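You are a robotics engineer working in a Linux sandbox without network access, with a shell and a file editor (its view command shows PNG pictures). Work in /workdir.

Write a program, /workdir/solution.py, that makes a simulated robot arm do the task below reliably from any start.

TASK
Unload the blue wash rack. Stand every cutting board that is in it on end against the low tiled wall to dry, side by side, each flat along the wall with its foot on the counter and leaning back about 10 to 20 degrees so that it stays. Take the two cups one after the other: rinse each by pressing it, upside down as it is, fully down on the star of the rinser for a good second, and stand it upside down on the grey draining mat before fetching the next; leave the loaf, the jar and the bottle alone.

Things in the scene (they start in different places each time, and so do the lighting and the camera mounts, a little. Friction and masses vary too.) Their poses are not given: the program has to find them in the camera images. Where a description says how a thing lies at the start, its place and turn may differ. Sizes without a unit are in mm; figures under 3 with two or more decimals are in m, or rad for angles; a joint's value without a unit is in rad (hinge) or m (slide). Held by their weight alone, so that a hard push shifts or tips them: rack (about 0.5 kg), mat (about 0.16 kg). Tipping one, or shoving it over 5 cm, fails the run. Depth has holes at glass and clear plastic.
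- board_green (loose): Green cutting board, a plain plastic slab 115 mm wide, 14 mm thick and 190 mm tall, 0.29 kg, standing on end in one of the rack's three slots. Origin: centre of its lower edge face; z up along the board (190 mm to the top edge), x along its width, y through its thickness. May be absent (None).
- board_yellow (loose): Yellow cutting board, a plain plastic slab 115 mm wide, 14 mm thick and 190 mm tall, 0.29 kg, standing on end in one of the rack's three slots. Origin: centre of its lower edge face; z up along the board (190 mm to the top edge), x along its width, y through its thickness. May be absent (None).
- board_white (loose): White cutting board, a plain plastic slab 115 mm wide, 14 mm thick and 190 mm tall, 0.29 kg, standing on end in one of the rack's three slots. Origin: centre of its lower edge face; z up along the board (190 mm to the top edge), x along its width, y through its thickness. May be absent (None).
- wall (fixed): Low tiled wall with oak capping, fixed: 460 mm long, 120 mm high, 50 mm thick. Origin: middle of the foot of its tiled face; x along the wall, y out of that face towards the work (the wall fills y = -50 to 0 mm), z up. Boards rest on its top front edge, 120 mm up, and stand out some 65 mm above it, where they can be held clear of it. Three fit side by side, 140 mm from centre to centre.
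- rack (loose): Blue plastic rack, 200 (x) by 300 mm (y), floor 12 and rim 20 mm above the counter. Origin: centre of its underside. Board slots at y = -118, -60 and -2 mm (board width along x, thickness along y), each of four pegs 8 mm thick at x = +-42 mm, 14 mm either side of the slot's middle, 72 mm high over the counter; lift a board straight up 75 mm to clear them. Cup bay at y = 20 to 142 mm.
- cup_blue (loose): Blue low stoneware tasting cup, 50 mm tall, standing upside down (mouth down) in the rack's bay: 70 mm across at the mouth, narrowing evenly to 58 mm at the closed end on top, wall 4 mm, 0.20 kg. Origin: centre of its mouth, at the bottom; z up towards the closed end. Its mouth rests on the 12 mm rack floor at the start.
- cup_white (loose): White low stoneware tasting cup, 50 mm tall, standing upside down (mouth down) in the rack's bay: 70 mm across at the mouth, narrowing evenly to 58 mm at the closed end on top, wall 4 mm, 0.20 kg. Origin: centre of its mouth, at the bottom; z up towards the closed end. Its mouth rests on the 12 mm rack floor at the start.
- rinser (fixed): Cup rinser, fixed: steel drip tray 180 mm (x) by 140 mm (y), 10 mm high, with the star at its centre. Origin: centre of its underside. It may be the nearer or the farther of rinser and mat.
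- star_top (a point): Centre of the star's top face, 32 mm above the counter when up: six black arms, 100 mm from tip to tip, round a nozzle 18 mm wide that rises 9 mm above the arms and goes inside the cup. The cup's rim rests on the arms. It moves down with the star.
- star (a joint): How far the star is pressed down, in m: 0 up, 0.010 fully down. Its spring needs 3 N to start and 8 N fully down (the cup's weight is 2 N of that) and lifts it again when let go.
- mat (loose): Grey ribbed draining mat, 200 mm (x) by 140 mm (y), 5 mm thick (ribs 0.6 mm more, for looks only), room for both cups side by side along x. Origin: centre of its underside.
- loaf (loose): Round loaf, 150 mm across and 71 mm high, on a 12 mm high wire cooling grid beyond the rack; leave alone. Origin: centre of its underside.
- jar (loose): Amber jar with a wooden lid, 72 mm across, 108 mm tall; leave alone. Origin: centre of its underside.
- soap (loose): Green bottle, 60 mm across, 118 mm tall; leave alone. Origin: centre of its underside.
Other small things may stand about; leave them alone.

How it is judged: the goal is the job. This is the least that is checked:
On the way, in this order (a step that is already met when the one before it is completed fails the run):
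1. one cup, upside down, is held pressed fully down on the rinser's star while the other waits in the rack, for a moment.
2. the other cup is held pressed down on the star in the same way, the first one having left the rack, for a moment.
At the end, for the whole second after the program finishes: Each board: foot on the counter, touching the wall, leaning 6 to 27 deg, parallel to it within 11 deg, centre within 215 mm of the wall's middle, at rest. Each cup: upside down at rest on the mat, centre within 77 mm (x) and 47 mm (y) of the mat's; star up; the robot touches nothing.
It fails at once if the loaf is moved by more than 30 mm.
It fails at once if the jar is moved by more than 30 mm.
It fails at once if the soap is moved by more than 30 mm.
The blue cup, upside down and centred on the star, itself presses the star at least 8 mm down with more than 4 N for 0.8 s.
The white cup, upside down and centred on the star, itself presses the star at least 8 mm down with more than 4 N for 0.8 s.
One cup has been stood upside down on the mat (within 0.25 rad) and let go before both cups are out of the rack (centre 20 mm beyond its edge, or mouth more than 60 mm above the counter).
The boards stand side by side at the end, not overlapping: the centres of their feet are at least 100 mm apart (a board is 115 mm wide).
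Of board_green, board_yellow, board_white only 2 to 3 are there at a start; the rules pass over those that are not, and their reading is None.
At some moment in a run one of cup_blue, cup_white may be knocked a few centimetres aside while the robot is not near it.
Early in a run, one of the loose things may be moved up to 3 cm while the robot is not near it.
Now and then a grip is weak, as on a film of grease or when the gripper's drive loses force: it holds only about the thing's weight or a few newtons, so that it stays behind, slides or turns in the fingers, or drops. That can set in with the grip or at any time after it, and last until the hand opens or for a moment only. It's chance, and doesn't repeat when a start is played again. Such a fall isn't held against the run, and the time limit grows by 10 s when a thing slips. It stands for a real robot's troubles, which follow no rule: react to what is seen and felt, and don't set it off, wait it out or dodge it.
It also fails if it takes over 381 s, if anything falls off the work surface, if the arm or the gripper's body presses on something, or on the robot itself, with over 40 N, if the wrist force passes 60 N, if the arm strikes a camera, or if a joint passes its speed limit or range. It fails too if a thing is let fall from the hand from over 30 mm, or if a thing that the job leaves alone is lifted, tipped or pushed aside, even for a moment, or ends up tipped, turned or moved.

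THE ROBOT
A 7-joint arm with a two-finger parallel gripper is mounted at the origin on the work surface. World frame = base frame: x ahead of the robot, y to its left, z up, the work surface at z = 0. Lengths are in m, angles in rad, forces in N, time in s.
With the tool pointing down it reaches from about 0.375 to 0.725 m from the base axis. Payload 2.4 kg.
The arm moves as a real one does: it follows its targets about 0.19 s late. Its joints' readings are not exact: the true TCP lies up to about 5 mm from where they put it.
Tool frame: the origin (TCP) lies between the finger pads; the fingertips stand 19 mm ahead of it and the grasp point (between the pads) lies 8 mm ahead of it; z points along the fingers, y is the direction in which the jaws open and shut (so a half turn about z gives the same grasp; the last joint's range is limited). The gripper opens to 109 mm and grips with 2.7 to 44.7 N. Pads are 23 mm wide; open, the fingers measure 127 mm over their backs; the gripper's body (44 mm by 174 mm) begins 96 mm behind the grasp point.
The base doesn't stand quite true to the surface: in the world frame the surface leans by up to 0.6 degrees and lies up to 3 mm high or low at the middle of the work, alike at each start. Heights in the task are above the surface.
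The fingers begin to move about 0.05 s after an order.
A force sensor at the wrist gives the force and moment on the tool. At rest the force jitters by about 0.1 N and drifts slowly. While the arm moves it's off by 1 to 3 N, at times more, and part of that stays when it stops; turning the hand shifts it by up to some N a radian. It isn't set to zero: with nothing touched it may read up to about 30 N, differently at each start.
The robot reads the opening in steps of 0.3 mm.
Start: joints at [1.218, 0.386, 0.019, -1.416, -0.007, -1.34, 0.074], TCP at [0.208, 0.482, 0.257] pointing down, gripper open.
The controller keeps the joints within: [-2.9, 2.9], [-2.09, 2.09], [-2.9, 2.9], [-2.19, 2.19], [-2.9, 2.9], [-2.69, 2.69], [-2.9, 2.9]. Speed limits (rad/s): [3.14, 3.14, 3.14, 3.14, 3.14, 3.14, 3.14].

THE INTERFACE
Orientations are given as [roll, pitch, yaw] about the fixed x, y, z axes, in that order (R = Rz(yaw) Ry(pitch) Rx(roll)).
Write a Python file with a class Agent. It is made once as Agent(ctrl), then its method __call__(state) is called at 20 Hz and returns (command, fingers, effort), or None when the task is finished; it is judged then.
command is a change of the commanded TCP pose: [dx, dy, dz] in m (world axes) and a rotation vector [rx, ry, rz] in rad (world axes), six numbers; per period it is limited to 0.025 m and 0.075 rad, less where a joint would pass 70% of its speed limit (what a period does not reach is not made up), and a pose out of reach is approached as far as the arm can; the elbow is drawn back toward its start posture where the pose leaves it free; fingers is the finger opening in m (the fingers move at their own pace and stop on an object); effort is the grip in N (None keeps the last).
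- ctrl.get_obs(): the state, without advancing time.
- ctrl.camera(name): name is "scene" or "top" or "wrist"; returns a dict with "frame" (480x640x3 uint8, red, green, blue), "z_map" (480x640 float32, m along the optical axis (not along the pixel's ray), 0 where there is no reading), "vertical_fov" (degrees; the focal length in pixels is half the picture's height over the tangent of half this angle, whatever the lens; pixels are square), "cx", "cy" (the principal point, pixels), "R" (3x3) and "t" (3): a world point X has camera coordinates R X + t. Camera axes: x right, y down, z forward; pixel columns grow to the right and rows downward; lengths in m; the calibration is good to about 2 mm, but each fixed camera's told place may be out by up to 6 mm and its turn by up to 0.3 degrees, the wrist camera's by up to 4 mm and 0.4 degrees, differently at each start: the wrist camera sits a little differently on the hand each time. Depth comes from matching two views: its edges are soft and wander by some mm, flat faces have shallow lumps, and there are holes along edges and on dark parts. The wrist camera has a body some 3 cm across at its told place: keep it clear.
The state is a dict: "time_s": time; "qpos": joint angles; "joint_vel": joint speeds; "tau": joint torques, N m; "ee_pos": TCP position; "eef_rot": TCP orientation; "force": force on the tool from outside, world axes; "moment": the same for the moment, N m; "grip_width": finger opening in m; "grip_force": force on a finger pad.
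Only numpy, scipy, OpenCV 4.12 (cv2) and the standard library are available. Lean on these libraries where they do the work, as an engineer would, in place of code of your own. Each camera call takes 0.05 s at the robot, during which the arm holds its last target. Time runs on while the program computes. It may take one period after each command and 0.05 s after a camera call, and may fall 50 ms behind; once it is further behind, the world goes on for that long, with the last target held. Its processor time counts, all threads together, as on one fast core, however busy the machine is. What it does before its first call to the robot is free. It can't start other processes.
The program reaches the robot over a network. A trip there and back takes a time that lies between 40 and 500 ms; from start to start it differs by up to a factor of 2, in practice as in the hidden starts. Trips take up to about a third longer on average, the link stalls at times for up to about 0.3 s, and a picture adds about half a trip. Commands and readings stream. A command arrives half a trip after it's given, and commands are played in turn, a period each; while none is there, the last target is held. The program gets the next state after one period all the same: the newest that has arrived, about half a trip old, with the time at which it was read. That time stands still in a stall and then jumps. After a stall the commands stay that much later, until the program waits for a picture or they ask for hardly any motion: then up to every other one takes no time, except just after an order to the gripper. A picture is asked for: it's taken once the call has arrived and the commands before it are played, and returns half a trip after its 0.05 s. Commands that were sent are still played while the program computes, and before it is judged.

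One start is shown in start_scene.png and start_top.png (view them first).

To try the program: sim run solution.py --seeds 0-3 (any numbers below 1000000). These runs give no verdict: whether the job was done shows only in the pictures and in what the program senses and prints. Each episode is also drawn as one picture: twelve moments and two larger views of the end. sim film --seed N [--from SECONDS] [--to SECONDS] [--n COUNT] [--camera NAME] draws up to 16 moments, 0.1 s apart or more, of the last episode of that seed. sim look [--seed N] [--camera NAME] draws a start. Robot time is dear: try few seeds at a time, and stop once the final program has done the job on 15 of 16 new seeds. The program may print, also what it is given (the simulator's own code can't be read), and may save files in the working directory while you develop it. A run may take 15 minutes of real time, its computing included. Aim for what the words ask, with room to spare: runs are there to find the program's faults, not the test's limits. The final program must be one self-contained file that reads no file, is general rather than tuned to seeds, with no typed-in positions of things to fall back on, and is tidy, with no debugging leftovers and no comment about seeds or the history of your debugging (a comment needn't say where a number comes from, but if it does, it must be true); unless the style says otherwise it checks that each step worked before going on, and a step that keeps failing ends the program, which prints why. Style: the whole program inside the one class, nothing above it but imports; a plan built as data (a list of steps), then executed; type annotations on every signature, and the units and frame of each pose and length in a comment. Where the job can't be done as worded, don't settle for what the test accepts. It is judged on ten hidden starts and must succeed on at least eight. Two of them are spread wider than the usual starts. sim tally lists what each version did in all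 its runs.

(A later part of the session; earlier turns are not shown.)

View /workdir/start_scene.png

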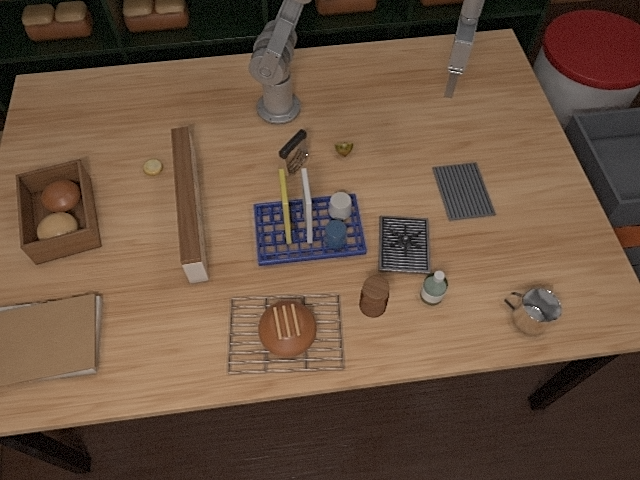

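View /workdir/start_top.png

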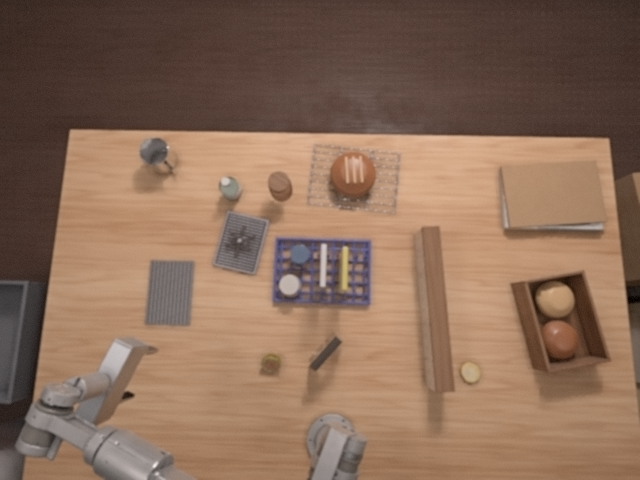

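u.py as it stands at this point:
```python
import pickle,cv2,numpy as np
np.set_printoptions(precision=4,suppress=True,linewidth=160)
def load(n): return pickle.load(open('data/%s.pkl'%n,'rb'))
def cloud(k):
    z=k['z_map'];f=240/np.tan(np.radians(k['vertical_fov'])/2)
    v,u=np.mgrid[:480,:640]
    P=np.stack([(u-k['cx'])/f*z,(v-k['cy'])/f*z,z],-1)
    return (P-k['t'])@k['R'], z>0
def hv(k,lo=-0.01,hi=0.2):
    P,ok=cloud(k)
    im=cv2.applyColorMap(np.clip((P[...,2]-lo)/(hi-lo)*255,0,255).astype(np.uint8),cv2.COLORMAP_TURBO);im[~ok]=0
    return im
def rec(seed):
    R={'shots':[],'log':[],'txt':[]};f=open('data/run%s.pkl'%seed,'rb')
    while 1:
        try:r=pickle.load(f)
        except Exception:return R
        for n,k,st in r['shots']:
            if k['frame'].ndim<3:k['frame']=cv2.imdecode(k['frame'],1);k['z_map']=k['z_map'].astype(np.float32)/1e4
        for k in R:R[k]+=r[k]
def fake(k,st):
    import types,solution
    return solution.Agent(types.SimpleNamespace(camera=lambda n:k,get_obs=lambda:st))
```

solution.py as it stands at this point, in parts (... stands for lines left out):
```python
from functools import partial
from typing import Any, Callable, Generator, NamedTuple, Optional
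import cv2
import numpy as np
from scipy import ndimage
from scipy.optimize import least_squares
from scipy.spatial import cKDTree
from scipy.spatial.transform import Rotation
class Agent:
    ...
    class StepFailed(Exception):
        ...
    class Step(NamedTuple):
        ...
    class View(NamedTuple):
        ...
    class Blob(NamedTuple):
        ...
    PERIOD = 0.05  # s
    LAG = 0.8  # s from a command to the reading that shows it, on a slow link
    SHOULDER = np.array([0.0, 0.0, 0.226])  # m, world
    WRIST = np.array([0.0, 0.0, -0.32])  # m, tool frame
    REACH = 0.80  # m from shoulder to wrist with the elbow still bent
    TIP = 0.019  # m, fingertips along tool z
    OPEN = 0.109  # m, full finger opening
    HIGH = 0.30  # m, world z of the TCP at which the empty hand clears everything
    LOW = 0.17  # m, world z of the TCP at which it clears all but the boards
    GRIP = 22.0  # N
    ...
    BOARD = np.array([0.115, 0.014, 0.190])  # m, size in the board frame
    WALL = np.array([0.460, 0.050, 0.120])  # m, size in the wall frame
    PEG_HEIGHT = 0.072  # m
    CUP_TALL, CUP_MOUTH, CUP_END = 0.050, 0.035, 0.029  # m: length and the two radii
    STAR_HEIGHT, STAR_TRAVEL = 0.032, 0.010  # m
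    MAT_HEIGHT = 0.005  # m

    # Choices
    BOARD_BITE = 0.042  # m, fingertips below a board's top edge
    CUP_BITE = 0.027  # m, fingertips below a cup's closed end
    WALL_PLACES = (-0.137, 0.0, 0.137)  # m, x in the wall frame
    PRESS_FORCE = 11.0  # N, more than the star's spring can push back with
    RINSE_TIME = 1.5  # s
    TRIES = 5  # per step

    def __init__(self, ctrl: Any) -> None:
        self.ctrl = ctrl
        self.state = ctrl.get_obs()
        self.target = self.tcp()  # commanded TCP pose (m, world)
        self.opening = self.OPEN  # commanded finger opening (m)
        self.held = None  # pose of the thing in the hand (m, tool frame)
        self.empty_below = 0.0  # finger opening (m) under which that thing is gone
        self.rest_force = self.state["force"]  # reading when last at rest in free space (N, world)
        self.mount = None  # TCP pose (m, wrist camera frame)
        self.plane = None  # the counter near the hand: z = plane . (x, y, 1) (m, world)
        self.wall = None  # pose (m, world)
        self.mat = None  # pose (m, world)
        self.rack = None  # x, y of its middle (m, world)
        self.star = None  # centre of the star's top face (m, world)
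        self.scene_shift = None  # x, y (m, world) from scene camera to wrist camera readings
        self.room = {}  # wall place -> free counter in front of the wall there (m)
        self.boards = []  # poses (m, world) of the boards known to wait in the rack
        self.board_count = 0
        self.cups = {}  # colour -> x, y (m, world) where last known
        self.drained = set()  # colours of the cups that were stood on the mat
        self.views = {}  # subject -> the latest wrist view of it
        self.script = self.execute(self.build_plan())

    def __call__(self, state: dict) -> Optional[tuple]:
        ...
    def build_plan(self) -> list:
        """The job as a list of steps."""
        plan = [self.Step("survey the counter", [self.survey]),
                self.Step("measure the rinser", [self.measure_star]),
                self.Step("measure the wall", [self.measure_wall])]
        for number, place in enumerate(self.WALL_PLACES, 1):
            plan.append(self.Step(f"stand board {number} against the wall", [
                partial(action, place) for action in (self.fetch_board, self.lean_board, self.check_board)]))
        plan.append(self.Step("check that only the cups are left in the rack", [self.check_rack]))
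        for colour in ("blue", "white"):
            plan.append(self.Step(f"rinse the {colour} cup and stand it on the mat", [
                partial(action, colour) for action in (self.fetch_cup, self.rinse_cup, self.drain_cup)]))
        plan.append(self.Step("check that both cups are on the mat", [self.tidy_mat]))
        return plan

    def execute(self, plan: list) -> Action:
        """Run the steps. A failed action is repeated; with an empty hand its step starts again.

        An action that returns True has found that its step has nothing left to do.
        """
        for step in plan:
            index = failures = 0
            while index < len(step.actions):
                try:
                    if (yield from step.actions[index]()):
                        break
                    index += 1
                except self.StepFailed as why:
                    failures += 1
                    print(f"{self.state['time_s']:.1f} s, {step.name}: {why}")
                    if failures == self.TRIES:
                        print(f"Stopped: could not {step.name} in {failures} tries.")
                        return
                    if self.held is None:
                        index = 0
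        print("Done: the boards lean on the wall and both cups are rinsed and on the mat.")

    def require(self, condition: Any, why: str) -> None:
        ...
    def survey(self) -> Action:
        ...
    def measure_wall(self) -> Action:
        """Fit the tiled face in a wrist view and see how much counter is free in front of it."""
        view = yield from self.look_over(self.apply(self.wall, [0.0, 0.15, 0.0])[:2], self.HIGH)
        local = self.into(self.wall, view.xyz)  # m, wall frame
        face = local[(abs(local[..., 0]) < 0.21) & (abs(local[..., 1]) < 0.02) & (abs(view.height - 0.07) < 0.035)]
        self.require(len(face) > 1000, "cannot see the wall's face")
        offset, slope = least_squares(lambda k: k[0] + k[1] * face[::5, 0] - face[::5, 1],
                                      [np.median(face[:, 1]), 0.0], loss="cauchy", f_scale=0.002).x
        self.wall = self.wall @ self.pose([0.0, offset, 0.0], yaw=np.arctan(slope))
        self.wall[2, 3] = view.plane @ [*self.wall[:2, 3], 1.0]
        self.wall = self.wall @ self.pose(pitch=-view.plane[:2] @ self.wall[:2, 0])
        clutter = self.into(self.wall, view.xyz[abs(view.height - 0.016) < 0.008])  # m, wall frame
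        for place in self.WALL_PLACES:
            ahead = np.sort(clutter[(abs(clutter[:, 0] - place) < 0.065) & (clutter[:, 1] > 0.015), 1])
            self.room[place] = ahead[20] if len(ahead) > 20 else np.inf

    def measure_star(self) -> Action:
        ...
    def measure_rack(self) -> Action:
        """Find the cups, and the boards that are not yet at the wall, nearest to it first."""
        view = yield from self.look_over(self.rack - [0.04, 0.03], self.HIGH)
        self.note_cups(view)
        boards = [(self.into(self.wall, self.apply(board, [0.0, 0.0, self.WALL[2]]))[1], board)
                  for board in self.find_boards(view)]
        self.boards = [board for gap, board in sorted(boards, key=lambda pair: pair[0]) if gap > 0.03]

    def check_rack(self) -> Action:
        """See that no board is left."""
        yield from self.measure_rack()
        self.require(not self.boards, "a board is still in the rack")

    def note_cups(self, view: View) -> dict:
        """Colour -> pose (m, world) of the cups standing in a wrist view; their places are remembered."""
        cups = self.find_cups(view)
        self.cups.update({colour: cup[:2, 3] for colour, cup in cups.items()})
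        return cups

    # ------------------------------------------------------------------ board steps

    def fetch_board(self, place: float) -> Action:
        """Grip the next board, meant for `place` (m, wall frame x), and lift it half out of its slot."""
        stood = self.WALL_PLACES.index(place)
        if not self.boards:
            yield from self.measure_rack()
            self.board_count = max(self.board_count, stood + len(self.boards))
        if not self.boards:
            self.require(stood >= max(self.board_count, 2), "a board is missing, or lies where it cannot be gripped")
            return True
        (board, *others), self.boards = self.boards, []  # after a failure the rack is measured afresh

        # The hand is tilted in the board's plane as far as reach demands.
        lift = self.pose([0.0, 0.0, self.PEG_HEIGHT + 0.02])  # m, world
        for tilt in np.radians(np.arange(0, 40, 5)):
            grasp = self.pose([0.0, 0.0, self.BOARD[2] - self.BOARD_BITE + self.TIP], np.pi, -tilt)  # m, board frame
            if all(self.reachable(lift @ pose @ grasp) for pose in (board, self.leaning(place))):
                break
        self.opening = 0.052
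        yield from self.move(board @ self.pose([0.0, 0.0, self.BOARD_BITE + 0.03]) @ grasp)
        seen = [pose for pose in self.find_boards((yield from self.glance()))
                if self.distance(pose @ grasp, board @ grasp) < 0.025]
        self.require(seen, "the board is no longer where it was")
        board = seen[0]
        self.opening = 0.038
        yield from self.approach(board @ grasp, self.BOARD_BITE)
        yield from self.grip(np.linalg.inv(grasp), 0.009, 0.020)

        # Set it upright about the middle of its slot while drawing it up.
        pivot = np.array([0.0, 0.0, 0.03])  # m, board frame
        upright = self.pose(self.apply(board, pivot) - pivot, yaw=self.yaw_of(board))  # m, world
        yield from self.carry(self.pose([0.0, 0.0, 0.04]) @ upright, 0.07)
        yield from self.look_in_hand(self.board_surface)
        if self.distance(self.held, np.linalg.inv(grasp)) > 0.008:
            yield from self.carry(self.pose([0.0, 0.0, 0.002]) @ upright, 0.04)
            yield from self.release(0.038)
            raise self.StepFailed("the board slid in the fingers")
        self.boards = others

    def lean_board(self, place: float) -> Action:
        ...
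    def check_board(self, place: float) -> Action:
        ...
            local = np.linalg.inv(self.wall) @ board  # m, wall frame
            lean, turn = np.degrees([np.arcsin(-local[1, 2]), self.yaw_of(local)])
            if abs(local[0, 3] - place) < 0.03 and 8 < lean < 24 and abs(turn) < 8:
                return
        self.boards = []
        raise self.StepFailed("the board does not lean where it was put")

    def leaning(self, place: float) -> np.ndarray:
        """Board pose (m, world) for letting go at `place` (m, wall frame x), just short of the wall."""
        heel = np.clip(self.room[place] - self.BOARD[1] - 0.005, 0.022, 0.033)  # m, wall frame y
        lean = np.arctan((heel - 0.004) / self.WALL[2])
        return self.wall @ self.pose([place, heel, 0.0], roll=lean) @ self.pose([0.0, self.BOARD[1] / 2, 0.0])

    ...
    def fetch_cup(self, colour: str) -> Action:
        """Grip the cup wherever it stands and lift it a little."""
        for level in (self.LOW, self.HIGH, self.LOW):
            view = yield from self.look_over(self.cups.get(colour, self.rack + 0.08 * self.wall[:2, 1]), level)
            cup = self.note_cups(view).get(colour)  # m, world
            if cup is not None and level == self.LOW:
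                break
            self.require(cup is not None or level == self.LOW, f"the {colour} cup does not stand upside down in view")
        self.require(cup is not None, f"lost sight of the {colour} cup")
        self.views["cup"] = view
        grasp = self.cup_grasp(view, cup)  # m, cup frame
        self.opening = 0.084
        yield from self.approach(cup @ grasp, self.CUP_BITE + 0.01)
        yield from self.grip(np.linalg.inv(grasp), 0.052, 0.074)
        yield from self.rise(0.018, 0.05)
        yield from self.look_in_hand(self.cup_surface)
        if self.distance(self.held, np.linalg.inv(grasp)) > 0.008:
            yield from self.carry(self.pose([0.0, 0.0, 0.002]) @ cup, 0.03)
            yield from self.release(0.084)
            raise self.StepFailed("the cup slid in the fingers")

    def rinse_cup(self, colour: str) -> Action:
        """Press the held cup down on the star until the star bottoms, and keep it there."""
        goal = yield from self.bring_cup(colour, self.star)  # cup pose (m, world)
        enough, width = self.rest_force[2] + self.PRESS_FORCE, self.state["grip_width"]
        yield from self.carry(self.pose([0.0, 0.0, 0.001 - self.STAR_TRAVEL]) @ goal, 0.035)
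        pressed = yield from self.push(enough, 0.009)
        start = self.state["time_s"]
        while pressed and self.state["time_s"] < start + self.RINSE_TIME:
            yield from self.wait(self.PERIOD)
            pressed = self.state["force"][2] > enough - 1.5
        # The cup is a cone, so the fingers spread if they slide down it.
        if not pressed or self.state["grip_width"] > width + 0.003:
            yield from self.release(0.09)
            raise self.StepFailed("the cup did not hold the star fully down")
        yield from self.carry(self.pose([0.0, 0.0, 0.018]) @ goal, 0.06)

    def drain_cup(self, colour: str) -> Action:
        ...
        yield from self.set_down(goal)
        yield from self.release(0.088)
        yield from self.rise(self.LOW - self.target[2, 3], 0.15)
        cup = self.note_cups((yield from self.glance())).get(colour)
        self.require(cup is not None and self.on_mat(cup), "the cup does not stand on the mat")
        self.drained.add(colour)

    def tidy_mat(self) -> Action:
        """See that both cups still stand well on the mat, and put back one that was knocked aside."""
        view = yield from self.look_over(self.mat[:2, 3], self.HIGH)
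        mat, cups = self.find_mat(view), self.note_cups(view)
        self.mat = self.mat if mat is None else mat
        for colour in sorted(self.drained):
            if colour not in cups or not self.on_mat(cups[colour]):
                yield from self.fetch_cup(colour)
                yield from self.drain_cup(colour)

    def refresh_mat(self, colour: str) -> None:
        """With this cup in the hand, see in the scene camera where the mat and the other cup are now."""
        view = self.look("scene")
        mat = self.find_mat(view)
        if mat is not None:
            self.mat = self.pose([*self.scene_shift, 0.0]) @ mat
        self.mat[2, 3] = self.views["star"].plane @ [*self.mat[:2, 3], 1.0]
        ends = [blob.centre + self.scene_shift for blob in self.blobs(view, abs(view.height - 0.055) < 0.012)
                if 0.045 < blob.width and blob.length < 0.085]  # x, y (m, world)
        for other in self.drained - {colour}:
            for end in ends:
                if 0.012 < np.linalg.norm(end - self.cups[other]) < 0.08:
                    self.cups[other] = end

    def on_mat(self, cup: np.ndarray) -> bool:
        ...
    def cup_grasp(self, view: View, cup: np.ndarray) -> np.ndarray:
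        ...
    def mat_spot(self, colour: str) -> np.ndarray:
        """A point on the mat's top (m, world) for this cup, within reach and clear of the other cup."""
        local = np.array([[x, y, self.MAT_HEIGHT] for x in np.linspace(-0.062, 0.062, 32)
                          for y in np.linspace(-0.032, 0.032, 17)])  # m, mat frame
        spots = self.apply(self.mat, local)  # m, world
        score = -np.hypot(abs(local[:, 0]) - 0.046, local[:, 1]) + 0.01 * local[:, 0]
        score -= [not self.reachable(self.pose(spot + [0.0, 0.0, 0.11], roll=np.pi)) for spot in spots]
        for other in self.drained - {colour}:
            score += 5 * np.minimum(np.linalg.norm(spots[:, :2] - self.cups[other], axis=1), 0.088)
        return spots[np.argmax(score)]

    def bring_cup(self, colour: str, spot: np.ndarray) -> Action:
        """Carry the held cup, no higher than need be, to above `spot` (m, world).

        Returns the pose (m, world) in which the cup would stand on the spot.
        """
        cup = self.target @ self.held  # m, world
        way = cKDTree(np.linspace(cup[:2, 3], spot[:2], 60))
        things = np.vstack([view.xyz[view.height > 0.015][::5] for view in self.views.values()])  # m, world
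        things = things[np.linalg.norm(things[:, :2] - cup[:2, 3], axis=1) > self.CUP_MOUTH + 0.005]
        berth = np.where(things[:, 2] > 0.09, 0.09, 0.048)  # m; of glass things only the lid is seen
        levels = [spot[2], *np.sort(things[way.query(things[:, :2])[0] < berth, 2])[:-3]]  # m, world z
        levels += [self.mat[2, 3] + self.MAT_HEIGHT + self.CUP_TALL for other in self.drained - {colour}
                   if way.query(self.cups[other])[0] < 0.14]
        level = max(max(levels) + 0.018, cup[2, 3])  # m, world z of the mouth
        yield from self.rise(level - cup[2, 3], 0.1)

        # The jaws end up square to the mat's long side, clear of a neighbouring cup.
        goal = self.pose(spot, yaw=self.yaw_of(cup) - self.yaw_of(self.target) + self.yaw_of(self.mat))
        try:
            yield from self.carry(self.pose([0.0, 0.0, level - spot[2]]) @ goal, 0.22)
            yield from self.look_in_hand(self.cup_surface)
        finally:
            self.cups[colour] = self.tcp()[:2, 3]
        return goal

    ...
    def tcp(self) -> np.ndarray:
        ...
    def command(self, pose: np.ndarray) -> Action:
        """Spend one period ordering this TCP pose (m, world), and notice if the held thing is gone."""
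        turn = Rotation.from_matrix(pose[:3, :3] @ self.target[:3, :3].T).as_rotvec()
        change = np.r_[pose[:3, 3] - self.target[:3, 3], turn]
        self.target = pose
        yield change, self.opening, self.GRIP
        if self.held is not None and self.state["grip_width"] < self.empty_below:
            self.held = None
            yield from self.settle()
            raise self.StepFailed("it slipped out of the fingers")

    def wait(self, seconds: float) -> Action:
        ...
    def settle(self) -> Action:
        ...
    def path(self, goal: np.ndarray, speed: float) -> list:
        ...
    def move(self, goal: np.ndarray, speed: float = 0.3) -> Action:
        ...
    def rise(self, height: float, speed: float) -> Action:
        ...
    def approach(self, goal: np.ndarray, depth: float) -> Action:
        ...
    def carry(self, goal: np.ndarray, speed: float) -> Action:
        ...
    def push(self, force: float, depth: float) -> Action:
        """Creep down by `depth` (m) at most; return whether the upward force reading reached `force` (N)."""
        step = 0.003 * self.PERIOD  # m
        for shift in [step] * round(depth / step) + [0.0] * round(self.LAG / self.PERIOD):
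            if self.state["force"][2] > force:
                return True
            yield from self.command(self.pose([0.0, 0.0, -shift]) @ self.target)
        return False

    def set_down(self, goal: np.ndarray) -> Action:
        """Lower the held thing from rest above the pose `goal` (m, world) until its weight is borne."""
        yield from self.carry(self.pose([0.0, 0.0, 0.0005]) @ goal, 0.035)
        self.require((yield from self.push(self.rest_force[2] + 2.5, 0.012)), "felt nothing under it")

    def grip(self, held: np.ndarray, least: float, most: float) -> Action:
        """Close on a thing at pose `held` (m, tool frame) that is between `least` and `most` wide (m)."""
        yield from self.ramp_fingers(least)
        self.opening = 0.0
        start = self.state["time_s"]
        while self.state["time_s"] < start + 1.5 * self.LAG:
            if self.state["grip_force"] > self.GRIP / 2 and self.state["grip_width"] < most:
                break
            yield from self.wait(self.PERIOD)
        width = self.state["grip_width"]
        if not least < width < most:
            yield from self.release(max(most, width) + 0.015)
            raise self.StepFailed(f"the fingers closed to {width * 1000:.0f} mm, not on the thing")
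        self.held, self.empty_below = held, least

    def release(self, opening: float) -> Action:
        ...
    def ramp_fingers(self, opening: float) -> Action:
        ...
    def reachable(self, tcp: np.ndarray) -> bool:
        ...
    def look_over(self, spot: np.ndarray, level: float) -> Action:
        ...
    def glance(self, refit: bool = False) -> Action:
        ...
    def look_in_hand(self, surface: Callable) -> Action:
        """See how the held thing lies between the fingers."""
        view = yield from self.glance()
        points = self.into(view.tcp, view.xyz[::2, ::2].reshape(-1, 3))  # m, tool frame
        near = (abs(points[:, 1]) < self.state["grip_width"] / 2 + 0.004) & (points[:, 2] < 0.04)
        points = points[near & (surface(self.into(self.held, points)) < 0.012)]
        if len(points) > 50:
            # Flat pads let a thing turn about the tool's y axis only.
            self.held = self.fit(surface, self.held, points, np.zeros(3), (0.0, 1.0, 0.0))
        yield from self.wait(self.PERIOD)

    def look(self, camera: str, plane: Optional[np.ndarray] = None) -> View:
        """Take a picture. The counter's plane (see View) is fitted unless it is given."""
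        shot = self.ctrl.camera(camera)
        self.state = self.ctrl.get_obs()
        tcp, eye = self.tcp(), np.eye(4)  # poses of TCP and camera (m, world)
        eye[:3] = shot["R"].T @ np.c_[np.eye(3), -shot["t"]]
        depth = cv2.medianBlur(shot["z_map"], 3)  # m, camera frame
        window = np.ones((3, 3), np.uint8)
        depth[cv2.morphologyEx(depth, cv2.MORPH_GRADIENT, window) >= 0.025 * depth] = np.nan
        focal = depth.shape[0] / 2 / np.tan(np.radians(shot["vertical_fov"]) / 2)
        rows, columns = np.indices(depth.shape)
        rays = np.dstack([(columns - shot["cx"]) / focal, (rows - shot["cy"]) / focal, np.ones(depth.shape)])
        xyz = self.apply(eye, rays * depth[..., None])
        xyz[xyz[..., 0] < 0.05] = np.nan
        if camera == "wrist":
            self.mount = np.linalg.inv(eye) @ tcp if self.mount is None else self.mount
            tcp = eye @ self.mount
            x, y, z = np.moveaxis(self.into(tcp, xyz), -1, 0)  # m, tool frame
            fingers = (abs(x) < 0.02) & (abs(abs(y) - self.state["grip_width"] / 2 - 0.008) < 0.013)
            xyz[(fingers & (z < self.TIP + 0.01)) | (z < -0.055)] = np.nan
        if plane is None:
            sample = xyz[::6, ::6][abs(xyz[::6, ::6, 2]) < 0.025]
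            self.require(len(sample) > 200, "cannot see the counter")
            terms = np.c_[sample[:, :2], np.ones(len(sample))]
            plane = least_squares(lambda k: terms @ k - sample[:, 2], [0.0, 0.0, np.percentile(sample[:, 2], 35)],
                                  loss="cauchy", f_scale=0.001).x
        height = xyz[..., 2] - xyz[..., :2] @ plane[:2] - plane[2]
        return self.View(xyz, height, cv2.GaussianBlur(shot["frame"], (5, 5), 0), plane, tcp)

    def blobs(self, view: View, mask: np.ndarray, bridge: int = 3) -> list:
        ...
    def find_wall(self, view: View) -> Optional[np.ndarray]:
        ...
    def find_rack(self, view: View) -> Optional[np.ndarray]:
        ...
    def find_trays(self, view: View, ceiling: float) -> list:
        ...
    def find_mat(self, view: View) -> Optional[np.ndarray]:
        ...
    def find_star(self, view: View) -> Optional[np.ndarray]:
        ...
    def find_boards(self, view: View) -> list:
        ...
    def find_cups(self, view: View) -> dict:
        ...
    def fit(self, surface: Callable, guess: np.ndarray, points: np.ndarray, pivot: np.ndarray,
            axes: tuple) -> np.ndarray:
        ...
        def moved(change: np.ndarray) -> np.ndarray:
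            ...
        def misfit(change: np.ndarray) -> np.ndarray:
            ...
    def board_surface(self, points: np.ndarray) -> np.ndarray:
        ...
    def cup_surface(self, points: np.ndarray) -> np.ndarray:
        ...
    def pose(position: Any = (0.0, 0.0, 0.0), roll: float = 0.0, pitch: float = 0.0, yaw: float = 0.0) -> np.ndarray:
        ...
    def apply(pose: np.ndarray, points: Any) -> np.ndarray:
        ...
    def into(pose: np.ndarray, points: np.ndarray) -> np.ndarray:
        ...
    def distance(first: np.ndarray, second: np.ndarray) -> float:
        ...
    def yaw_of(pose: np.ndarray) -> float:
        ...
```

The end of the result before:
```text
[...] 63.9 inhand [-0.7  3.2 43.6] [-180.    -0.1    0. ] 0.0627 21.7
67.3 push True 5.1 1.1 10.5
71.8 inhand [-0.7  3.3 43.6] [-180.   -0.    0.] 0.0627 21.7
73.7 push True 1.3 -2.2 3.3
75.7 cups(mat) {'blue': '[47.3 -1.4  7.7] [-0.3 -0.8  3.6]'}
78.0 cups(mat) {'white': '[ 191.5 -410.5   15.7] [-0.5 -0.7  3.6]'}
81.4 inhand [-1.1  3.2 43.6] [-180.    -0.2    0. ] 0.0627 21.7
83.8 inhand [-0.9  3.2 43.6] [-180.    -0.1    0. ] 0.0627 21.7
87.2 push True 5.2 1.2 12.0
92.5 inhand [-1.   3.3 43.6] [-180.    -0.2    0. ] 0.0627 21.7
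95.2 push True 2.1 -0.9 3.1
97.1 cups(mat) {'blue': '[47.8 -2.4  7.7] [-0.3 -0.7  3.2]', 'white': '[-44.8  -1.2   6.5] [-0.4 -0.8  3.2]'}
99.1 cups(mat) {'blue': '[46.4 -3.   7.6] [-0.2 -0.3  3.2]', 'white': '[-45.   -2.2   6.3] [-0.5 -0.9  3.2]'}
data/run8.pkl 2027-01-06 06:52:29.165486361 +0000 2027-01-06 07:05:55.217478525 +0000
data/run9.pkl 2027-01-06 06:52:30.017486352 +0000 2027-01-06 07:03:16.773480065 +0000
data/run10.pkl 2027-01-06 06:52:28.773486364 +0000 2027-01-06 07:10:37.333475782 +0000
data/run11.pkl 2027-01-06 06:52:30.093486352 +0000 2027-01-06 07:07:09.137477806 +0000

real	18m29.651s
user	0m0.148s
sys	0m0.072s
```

```bash
cd /workdir; cat >> u.py <<'E'
def trace(seed,a,b,n=2):
  for st,T,o,h in [l for l in rec(seed)['log'] if a<l[0]['time_s']<b][::n]:print('%.2f'%st['time_s'],np.round(T[:3,3]*1e3,1),np.round(st['ee_pos']*1e3,1),np.round(st['force'],1),'%.4f %.4f %.1f'%(o,st['grip_width'],st['grip_force']),int(h))
  print()
E
python3 - <<'E'
from u import *
trace(10,26.3,30.2);trace(10,35.7,38);trace(11,23.6,26.5);trace(8,66.7,72.6,4)
E
sim film --seed 10 --from 26 --to 31 --n 12
```

View /workdir/pics/film_25_10.png

```text
26.31 [488.3 -78.6 180.9] [489.1 -79.3 182.2] [ 3.6 17.1  9.8] 0.0000 0.0179 0.0 0
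26.50 [488.5 -78.5 183.9] [489.2 -79.1 182. ] [ 3.3 16.9 12.6] 0.0000 0.0140 21.8 1
26.60 [488.7 -78.2 191.3] [489.3 -79.2 181.9] [ 3.8 16.6 11.8] 0.0000 0.0140 20.4 1
26.70 [489.1 -77.9 200.9] [489.3 -79.2 181.9] [ 3.6 16.2 11.4] 0.0000 0.0140 20.1 1
26.80 [489.5 -77.6 210.5] [489.3 -79.1 181.9] [ 3.7 16.6 10.7] 0.0000 0.0140 20.1 1
26.88 [489.8 -77.3 218. ] [489.2 -79.  181.9] [ 3.5 16.6 10.4] 0.0000 0.0140 20.1 1
26.98 [489.9 -77.2 220.9] [489.2 -79.  181.8] [ 3.2 16.3 10. ] 0.0000 0.0140 20.1 1
27.08 [489.9 -77.2 220.9] [489.1 -78.5 181.9] [ 3.8 16.2  7.9] 0.0000 0.0140 20.1 1
27.18 [489.9 -77.2 220.9] [488.9 -78.5 183.3] [ 3.8 16.5  8.5] 0.0000 0.0140 20.1 1
27.31 [489.9 -77.2 220.9] [489.2 -78.3 189.4] [ 4.6 17.   8.4] 0.0000 0.0140 20.1 1
28.23 [490.2 -77.2 220.6] [490.9 -77.  222.1] [ 3.7 17.2  8.2] 0.0000 0.0130 20.1 1
28.31 [491.1 -77.1 219.7] [491.  -77.1 222.1] [ 3.5 17.5  8.6] 0.0000 0.0130 20.1 1
28.45 [492.6 -76.9 218.3] [490.9 -77.1 222.1] [ 3.7 17.1  8.4] 0.0000 0.0130 20.1 1
28.54 [494.6 -76.7 216.4] [491.  -77.1 222.1] [ 3.7 17.5  8.2] 0.0000 0.0130 20.1 1
28.59 [497.1 -76.4 214.1] [491.  -77.1 222.1] [ 3.6 17.3  8.3] 0.0000 0.0130 20.1 1
28.69 [500.  -76.1 211.4] [491.  -77.2 222.2] [ 3.6 17.6  8.1] 0.0000 0.0130 20.1 1
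28.85 [501.5 -76.  209.9] [491.2 -77.4 224.9] [ 3.4 18.6 16.4] 0.0000 0.0033 4.4 0
28.91 [501.5 -76.  209.9] [492.1 -77.6 225. ] [ 3.5 17.2 17.6] 0.0000 0.0010 3.7 0
29.01 [501.5 -76.  209.9] [493.1 -78.1 225.1] [ 3.  17.3 20.6] 0.0000 0.0005 5.5 0
29.07 [501.5 -76.  209.9] [494.3 -78.5 225.1] [ 2.6 17.2 24. ] 0.0000 0.0005 7.5 0
29.15 [501.5 -76.  209.9] [496.1 -79.7 225.3] [ 2.6 17.  29.8] 0.0000 0.0005 10.0 0
29.35 [501.5 -76.  209.9] [502.8 -80.6 225.7] [ 2.6 18.1 43.5] 0.0000 0.0005 16.8 0
29.45 [501.5 -76.  209.9] [504.7 -81.3 225.7] [ 1.9 17.9 51. ] 0.0000 0.0005 20.9 0
29.55 [501.5 -76.  209.9] [505.2 -81.5 225.8] [ 0.9 18.2 52.3] 0.0000 0.0005 21.2 0
29.65 [501.5 -76.  209.9] [505.4 -81.4 225.8] [ 0.8 17.7 51.9] 0.0000 0.0005 21.1 0
29.75 [501.5 -76.  209.9] [505.4 -81.1 225.8] [ 1.1 17.2 51.7] 0.0000 0.0005 21.0 0
29.82 [501.5 -76.  209.9] [505.4 -81.  225.9] [ 0.8 17.5 52. ] 0.0000 0.0005 21.0 0
29.93 [501.5 -76.  211. ] [505.4 -81.  225.8] [ 1.  17.2 51.8] 0.0000 0.0005 21.0 0
29.96 [501.5 -76.  218.6] [505.5 -81.  225.9] [ 0.8 17.3 51.6] 0.0000 0.0005 21.0 0
30.06 [501.5 -76.  230. ] [505.4 -81.2 225.8] [ 1.1 17.3 51.8] 0.0000 0.0005 20.9 0

35.73 [488.4 -77.8 181. ] [489.5 -77.8 182.6] [ 3.4 17.3 10.2] 0.0000 0.0232 0.0 0
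35.94 [488.4 -77.8 181.8] [489.6 -78.  182.4] [ 3.5 16.9 10.7] 0.0000 0.0140 22.0 1
35.95 [488.6 -77.7 187.2] [489.5 -78.  182.4] [ 3.6 17.2 11.1] 0.0000 0.0140 22.0 1
36.05 [489.  -77.6 196. ] [489.6 -78.  182.4] [ 3.5 17.3 10.7] 0.0000 0.0140 22.0 1
36.23 [489.5 -77.4 205.9] [489.6 -78.  182.4] [ 3.4 17.2 11.8] 0.0000 0.0140 17.9 1
36.31 [489.8 -77.3 214.7] [489.5 -78.  182.4] [ 3.3 17.  12.2] 0.0000 0.0140 17.9 1
36.41 [490.1 -77.3 220.2] [489.6 -78.1 182.3] [ 3.3 17.1 12.2] 0.0000 0.0140 17.9 1
36.52 [490.1 -77.2 221. ] [489.6 -78.1 182.3] [ 3.3 17.  11.9] 0.0000 0.0140 17.9 1
36.60 [490.1 -77.2 221. ] [488.5 -77.8 182.4] [ 3.5 17.   8.3] 0.0000 0.0140 17.9 1
36.70 [490.1 -77.2 221. ] [487.8 -78.  185.7] [ 4. 17.  8.] 0.0000 0.0140 17.9 1
37.61 [490.2 -77.2 220.9] [491.3 -77.2 222.2] [ 3.5 17.4  8.2] 0.0000 0.0133 17.9 1
37.70 [490.8 -77.2 220.3] [491.3 -77.2 222.2] [ 3.4 17.5  8.1] 0.0000 0.0130 17.9 1
37.80 [492.  -77.  219.1] [491.3 -77.3 222.2] [ 3.  17.4  8.2] 0.0000 0.0130 17.9 1
37.90 [493.7 -76.8 217.5] [491.3 -77.4 222.2] [ 3.3 17.7  7.9] 0.0000 0.0130 17.9 1

23.65 [ 584.2 -116.   182.4] [ 585.3 -116.   183.9] [-8.4  6.2 -5.6] 0.0000 0.0184 0.0 0
23.71 [ 584.2 -116.   182.4] [ 585.4 -115.8  183.8] [-8.   5.9 -5.6] 0.0000 0.0150 0.0 0
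23.86 [ 584.3 -116.1  185.4] [ 585.4 -115.6  183.7] [-8.3  5.6 -5.4] 0.0000 0.0140 21.9 1
23.95 [ 584.6 -116.3  192.8] [ 585.4 -115.1  183.6] [-8.2  6.3 -3.9] 0.0000 0.0140 22.0 1
24.03 [ 584.9 -116.7  202.4] [ 585.4 -115.1  183.7] [-8.2  6.  -3.6] 0.0000 0.0140 22.0 1
24.16 [ 585.3 -117.   212. ] [ 585.3 -115.2  183.5] [-7.9  6.3 -3.9] 0.0000 0.0140 22.0 1
24.26 [ 585.5 -117.2  219.4] [ 584.9 -115.1  183.6] [-7.7  6.  -8.2] 0.0000 0.0140 22.0 1
24.36 [ 585.6 -117.3  222.4] [ 584.1 -115.1  186.1] [-8.3  6.  -8.8] 0.0000 0.0140 22.0 1
24.44 [ 585.6 -117.3  222.4] [ 584.7 -115.3  190.6] [-8.6  7.  -7.7] 0.0000 0.0140 22.0 1
24.56 [ 585.6 -117.3  222.4] [ 585.4 -115.9  200.7] [-8.1  6.5 -8. ] 0.0000 0.0140 22.0 1
24.65 [ 585.6 -117.3  222.4] [ 586.1 -116.4  209.8] [-9.1  6.  -7.9] 0.0000 0.0138 22.0 1
25.21 [ 585.6 -117.3  227.1] [ 586.6 -117.8  223.5] [-7.7  4.8 -8.3] 0.0000 0.0130 22.0 1
25.29 [ 585.6 -117.3  238.3] [ 586.6 -117.7  223.6] [-7.9  4.7 -8.4] 0.0000 0.0130 22.0 1
25.38 [ 585.6 -117.3  251.6] [ 586.6 -117.7  223.6] [-7.9  4.4 -8.4] 0.0000 0.0130 22.0 1
25.44 [ 585.6 -117.3  262.8] [ 586.7 -117.7  223.6] [-8.   4.2 -8.3] 0.0000 0.0130 22.0 1
25.60 [ 585.6 -117.3  266.2] [ 586.8 -117.9  228.2] [-8.1  6.5 -5.6] 0.0000 0.0041 0.0 0
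25.70 [ 585.6 -117.3  266.2] [ 586.6 -118.5  234.8] [-8.4  6.7 -6.7] 0.0000 0.0005 0.0 0
25.80 [ 585.6 -117.3  266.2] [ 586.7 -118.8  245.7] [-7.1  5.6 -5.6] 0.0000 0.0005 0.0 0
25.88 [ 585.6 -117.3  266.2] [ 586.8 -118.8  255.2] [-8.6  5.3 -5.2] 0.0000 0.0005 0.0 0
25.99 [ 585.6 -117.3  266.2] [ 586.9 -118.6  263.5] [-8.4  4.4 -5.6] 0.0000 0.0005 0.0 0
26.09 [ 585.6 -117.3  266.2] [ 586.7 -118.1  266.1] [-8.3  5.6 -5.6] 0.0000 0.0005 0.0 0
26.19 [ 585.6 -117.3  266.2] [ 586.7 -117.6  266.9] [-8.4  5.2 -5.8] 0.0000 0.0005 0.0 0
26.28 [ 585.6 -117.3  266.2] [ 586.7 -117.3  267.2] [-8.6  4.6 -5.9] 0.0000 0.0005 0.0 0
26.40 [ 585.6 -117.3  266.2] [ 586.9 -116.9  267.3] [-8.4  4.7 -5.9] 0.0000 0.0005 0.0 0

66.72 [515.7 378.7 106.3] [518.3 376.5 108.5] [-0.3  1.1  6. ] 0.0000 0.0620 21.7 1
66.94 [515.7 378.7 100.1] [517.1 378.3 108.4] [0.1 0.7 6.2] 0.0000 0.0620 21.7 1
67.15 [515.7 378.7  90.6] [516.7 378.7 108.4] [-0.1  1.4  6.3] 0.0000 0.0620 21.7 1
67.33 [515.7 378.7  80.7] [516.7 378.7 108.3] [-0.2  1.   6.2] 0.0000 0.0620 21.7 1
67.42 [515.7 378.7  73.3] [517.1 379.  107.6] [-0.3  0.9  6.1] 0.0000 0.0620 21.7 1
67.72 [515.7 378.7  71.2] [517.2 379.2  97.5] [0.3 1.4 6.1] 0.0000 0.0620 21.7 1
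67.95 [515.7 378.7  70.6] [516.9 378.9  86.2] [-0.2  0.8  6.7] 0.0000 0.0620 21.7 1
68.03 [515.7 378.7  70. ] [516.9 378.8  82.7] [-0.   1.2  6.2] 0.0000 0.0620 21.7 1
68.31 [515.7 378.7  69.4] [516.9 378.7  75. ] [-0.3  1.3 11.6] 0.0000 0.0620 22.0 1
68.44 [515.7 378.7  68.8] [516.9 378.7  73.6] [-0.7  1.8 12. ] 0.0000 0.0620 22.1 1
68.67 [515.7 378.7  68.2] [516.9 378.7  72.2] [-0.6  1.4 12.6] 0.0000 0.0620 22.1 1
68.90 [515.7 378.7  67.6] [516.9 378.8  71.4] [-1.   1.2 13.4] 0.0000 0.0620 22.1 1
69.09 [515.7 378.7  67. ] [516.9 378.8  70.7] [-0.9  1.5 13.6] 0.0000 0.0620 22.1 1
69.33 [515.7 378.7  66.4] [517.  378.8  70.2] [-1.   1.5 15.1] 0.0000 0.0620 22.2 1
69.50 [515.7 378.7  65.8] [517.  378.8  70.2] [-1.5  0.9 16.5] 0.0000 0.0620 22.3 1
69.76 [515.7 378.7  65.5] [517.  378.8  70.1] [-2.   0.2 19. ] 0.0000 0.0620 22.5 1
69.95 [515.7 378.7  65.5] [517.  378.9  70.1] [-2.5  0.4 21.3] 0.0000 0.0620 22.6 1
70.11 [515.7 378.7  65.5] [517.  378.9  70. ] [-2.8  0.2 22.7] 0.0000 0.0620 22.7 1
70.36 [515.7 378.7  65.5] [517.  378.9  70. ] [-3.2 -0.4 24.3] 0.0000 0.0620 22.8 1
70.54 [515.7 378.7  65.5] [517.  378.8  70. ] [-3.3 -0.5 24.5] 0.0000 0.0620 22.8 1
70.73 [515.7 378.7  65.5] [517.  378.9  70. ] [-3.2 -0.3 24.5] 0.0000 0.0620 22.8 1
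70.95 [515.7 378.7  65.5] [517.  378.9  70. ] [-3.4 -0.5 24.8] 0.0000 0.0620 22.8 1
71.14 [515.7 378.7  65.5] [517.  378.9  70. ] [-3.2 -0.5 24.9] 0.0000 0.0620 22.8 1
71.29 [515.7 378.7  71.5] [517.  378.9  70. ] [-3.1  0.1 25.2] 0.0000 0.0620 22.8 1
71.52 [515.7 378.7  88.5] [517.  378.9  70. ] [-3.  -0.2 25.1] 0.0000 0.0620 22.9 1
71.74 [515.7 378.7  98.4] [517.  378.8  69.9] [-2.8  0.1 25.1] 0.0000 0.0620 22.9 1

picture: /workdir/pics/part_0_10.png
```

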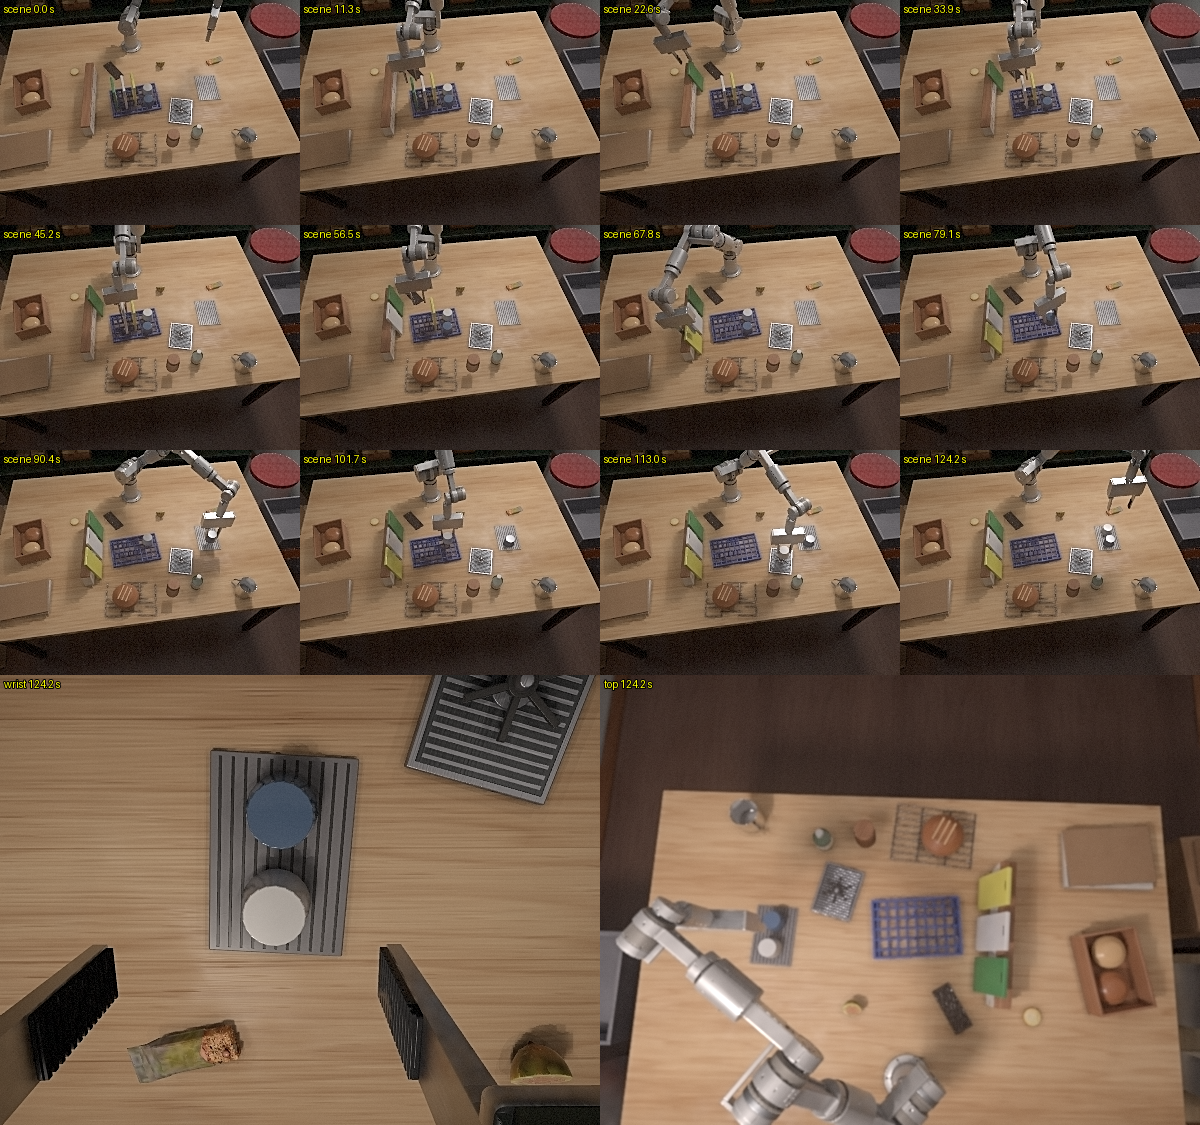

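```bash
cd /workdir; cp solution.py v2.py; cat > ed.py <<'E'
s=open('solution.py').read()
def cut(a,b,new):
    global s
    i=s.index(a);j=s.index(b,i);s=s[:i]+new+s[j:]
def rep(a,b):
    global s
    assert s.count(a)==1,(s.count(a),a)
    s=s.replace(a,b)
def save(): open('solution.py','w').write(s)
E
python3 - <<'E'
from ed import *
rep("RINSE_TIME = 1.5","RINSE_TIME = 1.2")
rep('''        self.board_count = 0
''','''        self.taken = set()  # wall places at which a board leans
        self.board_count = 2  # at least
''')
rep('''        self.drained = set()''','''        self.rinsed = set()  # colours of the cups that were pressed on the star
        self.drained = set()''')
rep('''        self.rest_force = self.state["force"]  #''','''        self.picked_at = 0.0  # z (m, world) at which that thing stood
        self.rest_force = self.state["force"]  #''')
cut('        for number, place in enum','        plan.append(self.Step("check that only','''        for number in (1, 2, 3):
            plan.append(self.Step(f"stand board {number} against the wall",
                                  [partial(self.fetch_board, number), self.lean_board, self.check_board]))
''')
rep('''        plan.append(self.Step("check that both cups are on the mat", [self.tidy_mat]))
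''','''        for colour in ("white", "blue"):
            plan.append(self.Step(f"make sure that the {colour} cup is still on the mat", [
                partial(action, colour) for action in (self.check_cup, self.fetch_cup, self.drain_cup)]))
''')
rep('''                    if self.held is None:
                        index = 0
''','''                    self.boards = []  # they may have moved
                    if self.held is None:
                        index = 0
''')
rep("view = yield from self.look_over(self.apply(self.wall, [0.0, 0.15, 0.0])[:2], self.HIGH)","view = yield from self.look_at_wall(0.0)")
cut('''        boards = [(self.into(self.wall''','    def check_rack','''        waiting = [board for board in self.find_boards(view) if not self.at_taken_place(board)]
        self.boards = sorted(waiting, key=lambda board: self.into(self.wall, board[:3, 3])[1])
        self.board_count = max(self.board_count, len(self.taken) + len(self.boards))

''')
cut('    def fetch_board','        # The hand is tilted','''    def fetch_board(self, number: int) -> Action:
        """Unless `number` boards, or all, lean on the wall: grip the next and lift it half out of its slot."""
        if self.board_out:
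            yield from self.find_stray_board()
        if len(self.taken) < number and not self.boards:
            yield from self.measure_rack()
        if len(self.taken) >= min(number, self.board_count):
            return True
        self.require(self.boards, "a board is missing, or lies where it cannot be gripped")
        board, place = self.boards.pop(0), self.next_place()

''')
rep('''        self.board_count = 2  # at least
''','''        self.board_count = 2  # at least
        self.board_out = False  # whether a board has left the rack and was not yet seen to lean
''')
cut('''        if self.distance(self.held, np.linalg.inv(grasp)) > 0.008:
            yield from self.carry(self.pose([0.0, 0.0, 0.002]) @ upright''','    def leaning','''
    def lean_board(self) -> Action:
        """Carry the held board to the next place at the wall, set its foot down and let it lean."""
        self.board_out = True
        goal = self.leaning(self.next_place())  # board pose (m, world)
        clear = self.PEG_HEIGHT + 0.022  # m, height of the foot on the way
        yield from self.rise(goal[2, 3] + clear - (self.target @ self.held)[2, 3], 0.1)
        yield from self.wait(0.1)
        yield from self.carry(self.pose([0.0, 0.0, clear]) @ goal, 0.2)
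        yield from self.carry(self.pose([0.0, 0.0, self.BOARD_BITE]) @ goal, 0.1)
        yield from self.look_in_hand(self.board_surface)
        yield from self.set_down(goal)
        yield from self.release(0.052)
        yield from self.move(self.pose(0.07 * goal[:3, 2]) @ self.target, 0.11)
        yield from self.move(self.pose(0.08 * goal[:3, 1]) @ self.target)

    def check_board(self) -> Action:
        """See that the board leans where it was put."""
        boards = self.find_boards((yield from self.glance()))
        self.require(self.note_leaning(boards), "the board does not lean where it was put")

    def find_stray_board(self) -> Action:
        """Look along the wall for a board that was lost on its way; one that stands amiss is fetched next."""
        boards = self.find_boards((yield from self.look_at_wall(self.next_place() - 0.04)))
        if not self.note_leaning(boards):
            self.boards = [board for board in boards
                           if self.into(self.wall, board[:3, 3])[1] < 0.1 and not self.at_taken_place(board)]

    def note_leaning(self, boards: list) -> bool:
        """Whether one of these board poses (m, world) leans well at the next place, which is then taken."""
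        for board in boards:
            local = np.linalg.inv(self.wall) @ board  # m, wall frame
            lean, turn = np.degrees([np.arcsin(-local[1, 2]), self.yaw_of(local)])
            if abs(local[0, 3] - self.next_place()) < 0.016 and 8.5 < lean < 21.5 and abs(turn) < 6:
                self.taken.add(self.next_place())
                self.board_out = False
                return True
        return False

    def at_taken_place(self, board: np.ndarray) -> bool:
        """Whether this board pose (m, world) is that of a board already stood against the wall."""
        x, y, _ = self.into(self.wall, self.apply(board, [0.0, 0.0, self.WALL[2]]))  # m, wall frame
        return y < 0.03 and any(abs(x - place) < 0.05 for place in self.taken)

    def next_place(self) -> float:
        """The first free place along the wall (m, wall frame x)."""
        return next(place for place in self.WALL_PLACES if place not in self.taken)

''')
rep('''@ upright, 0.07)
        yield from self.look_in_hand(self.board_surface)
''','''@ upright, 0.07)
        yield from self.check_lift(self.board_surface)
''')
rep("self.pose([0.0, 0.0, 0.04]) @ upright","self.pose([0.0, 0.0, 0.03]) @ upright")
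rep("0.022, 0.033)","0.024, 0.033)")
cut('''        yield from self.look_in_hand(self.cup_surface)
        if self.distance''','    def rinse_cup','''        yield from self.check_lift(self.cup_surface)

''')
rep('''        goal = yield from self.bring_cup(colour, self.star)''','''        if colour in self.rinsed:
            return
        goal = yield from self.bring_cup(colour, self.star)''')
rep("0.001 - self.STAR_TRAVEL","-0.001 - self.STAR_TRAVEL")
rep("self.push(enough, 0.009)","self.push(enough, 0.008)")
rep('''        yield from self.carry(self.pose([0.0, 0.0, 0.018]) @ goal, 0.06)''','''        self.rinsed.add(colour)
        yield from self.carry(self.pose([0.0, 0.0, 0.018]) @ goal, 0.06)
        self.picked_at = self.star[2]
        yield from self.check_lift(self.cup_surface)''')
cut('    def tidy_mat','    def refresh_mat','''    def check_cup(self, colour: str) -> Action:
        """Return whether the cup still stands well on the mat."""
        view = yield from self.look_over(self.mat[:2, 3], self.HIGH)
        mat, cup = self.find_mat(view), self.note_cups(view).get(colour)
        self.mat = self.mat if mat is None else mat
        return cup is not None and self.on_mat(cup)

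''')
rep("local[:, 1]) + 0.01 * local[:, 0]","local[:, 1]) + 0.05 * np.linalg.norm(spots - self.star, axis=1)")
rep("[0] < 0.14]","[0] < 0.084]")
rep('''            self.held = None
            yield from self.settle()
''','''            self.held = None
            self.opening = self.empty_below + 0.03
            yield from self.rise(self.state["ee_pos"][2] - self.target[2, 3], 0.3)
            yield from self.settle()
''')
rep("step = 0.003 * self","step = 0.004 * self")
rep("[0.0, 0.0, 0.0005]) @ goal, 0.035)","[0.0, 0.0, -0.001]) @ goal, 0.045)")
rep('''        self.held, self.empty_below = held, least
''','''        self.held, self.empty_below, self.picked_at = held, least, (self.target @ held)[2, 3]

    def check_lift(self, surface: Callable) -> Action:
        """See that the thing just lifted has come along; if it has not, let go of it where it stood."""
        before = self.held  # m, tool frame
        yield from self.look_in_hand(surface)
        if self.distance(self.held, before) > 0.008 or abs(self.held - before)[2, 3] > 0.004:
            yield from self.put_back()
            raise self.StepFailed("it slid in the fingers")

    def put_back(self) -> Action:
        """Lower what the hand holds, if anything, to the level it was picked at and let go."""
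        if self.held is not None:
            drop = max((self.target @ self.held)[2, 3] - self.picked_at - 0.001, 0.0)  # m
            yield from self.move(self.pose([0.0, 0.0, -drop]) @ self.target, 0.04)
            yield from self.release(self.state["grip_width"] + 0.024)
''')
rep('''        if self.board_out:
''','''        yield from self.put_back()
        if self.board_out:
''')
rep('''        for level in (self.LOW''','''        yield from self.put_back()
        for level in (self.LOW''')
cut('''        near = (abs(points[:, 1]) <''','    def look(self','''        x, y, z = points.T
        between = (abs(x) < 0.07) & (abs(y) < self.state["grip_width"] / 2 + 0.004) & (z < self.TIP + 0.015)
        sample = points[between & (abs(y) < 0.005)]
        sample = sample[::1 + len(sample) // 200]

        # Flat pads let a thing slide out and turn about the tool's y axis only.
        guess, best = self.held, 0.0
        for turn in np.radians(np.arange(-40, 41, 5)):
            turned = self.pose(pitch=turn) @ self.held
            for slide in np.arange(-0.015, 0.046, 0.003):
                fits = abs(surface(self.into(turned, sample - [0.0, 0.0, slide]))) < 0.002
                score = np.count_nonzero(fits) * (1 - 0.2 * abs(turn) - abs(slide))
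                if score > best:
                    guess, best = self.pose([0.0, 0.0, slide]) @ turned, score
        points = points[between & (abs(surface(self.into(guess, points))) < 0.007)]
        if len(points) > 50:
            self.held = self.fit(surface, guess, points, np.zeros(3), (0.0, 1.0, 0.0))
        yield from self.wait(self.PERIOD)

''')
save()
from u import *
from scipy.spatial.transform import Rotation
def _f(T): return '%s %s'%(np.round(T[:3,3]*1e3,1),np.round(Rotation.from_matrix(T[:3,:3]).as_euler('xyz',degrees=True),1))
import time
for sd in(10,11):
  for n,k,st in rec(sd)['shots']:
    if n=='wrist' and st['grip_force']>5:
      a=fake(k,st);b=st['grip_width']<.03;a.plane=np.zeros(3);a.held=a.pose([0,0,.167 if b else .042],np.pi);t=time.time()
      list(a.look_in_hand(a.board_surface if b else a.cup_surface));print(sd,round(st['time_s']),_f(a.held),round(time.time()-t,2))
E
```

```text
10 14 [ -2.1  -1.3 168.9] [180.   -0.2   0. ] 0.4
10 18 [ -1.7  -2.  167.1] [180.   -0.2   0. ] 0.29
10 28 [ -1.3  -0.4 207.8] [180.    0.6   0. ] 0.2
10 38 [ -3.2  -0.2 208.1] [180.    0.5   0. ] 0.22
10 47 [ -1.3  -1.3 170.8] [180.   -0.1   0. ] 0.25
10 51 [ -1.   -2.5 167.4] [180.   -0.2   0. ] 0.25
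10 61 [ -1.3  -0.9 168.9] [180.   -0.2   0. ] 0.22
10 64 [ -0.7  -2.4 167. ] [180.   -0.2   0. ] 0.27
10 77 [-0.3 -0.6 44.4] [180.   -0.3   0. ] 0.15
10 80 [-2.7 -3.  42.1] [180.   -0.2   0. ] 0.22
10 90 [-2.7 -1.2 43. ] [180.   -0.5   0. ] 0.17
10 101 [-0.8 -0.7 45.5] [180.   -0.1   0. ] 0.16
10 104 [-2.8 -2.9 43.3] [180.   -0.1   0. ] 0.17
10 114 [-0.8 -0.4 42.5] [180.   -0.1   0. ] 0.16
11 12 [ -0.9   2.7 168.5] [180.   -0.1   0. ] 0.26
11 15 [ -0.9   2.2 167.3] [180.   -0.2   0. ] 0.22
11 25 [ -0.8   2.8 207.6] [180.    0.5   0. ] 0.21
11 32 [ -0.8   2.7 168.9] [180.   -0.1   0. ] 0.3
11 36 [ -0.6   1.8 167.9] [180.   -0.2   0. ] 0.24
11 45 [-57.1   2.4 158.8] [180.  -20.1   0. ] 0.22
11 49 [-59.7   0.6 156.9] [180.  -20.2   0. ] 0.22
11 62 [-0.7  3.8 44.6] [180.   0.   0.] 0.21
11 64 [-0.9  2.8 42.5] [180.    0.1   0. ] 0.18
11 72 [-0.9  3.7 43. ] [180.    0.1   0. ] 0.14
11 81 [-1.1  3.4 44.2] [180.   -0.1   0. ] 0.18
11 84 [-1.5  2.7 43.1] [180.   0.   0.] 0.2
11 92 [-1.5  3.2 43. ] [180.   -0.1   0. ] 0.15
```

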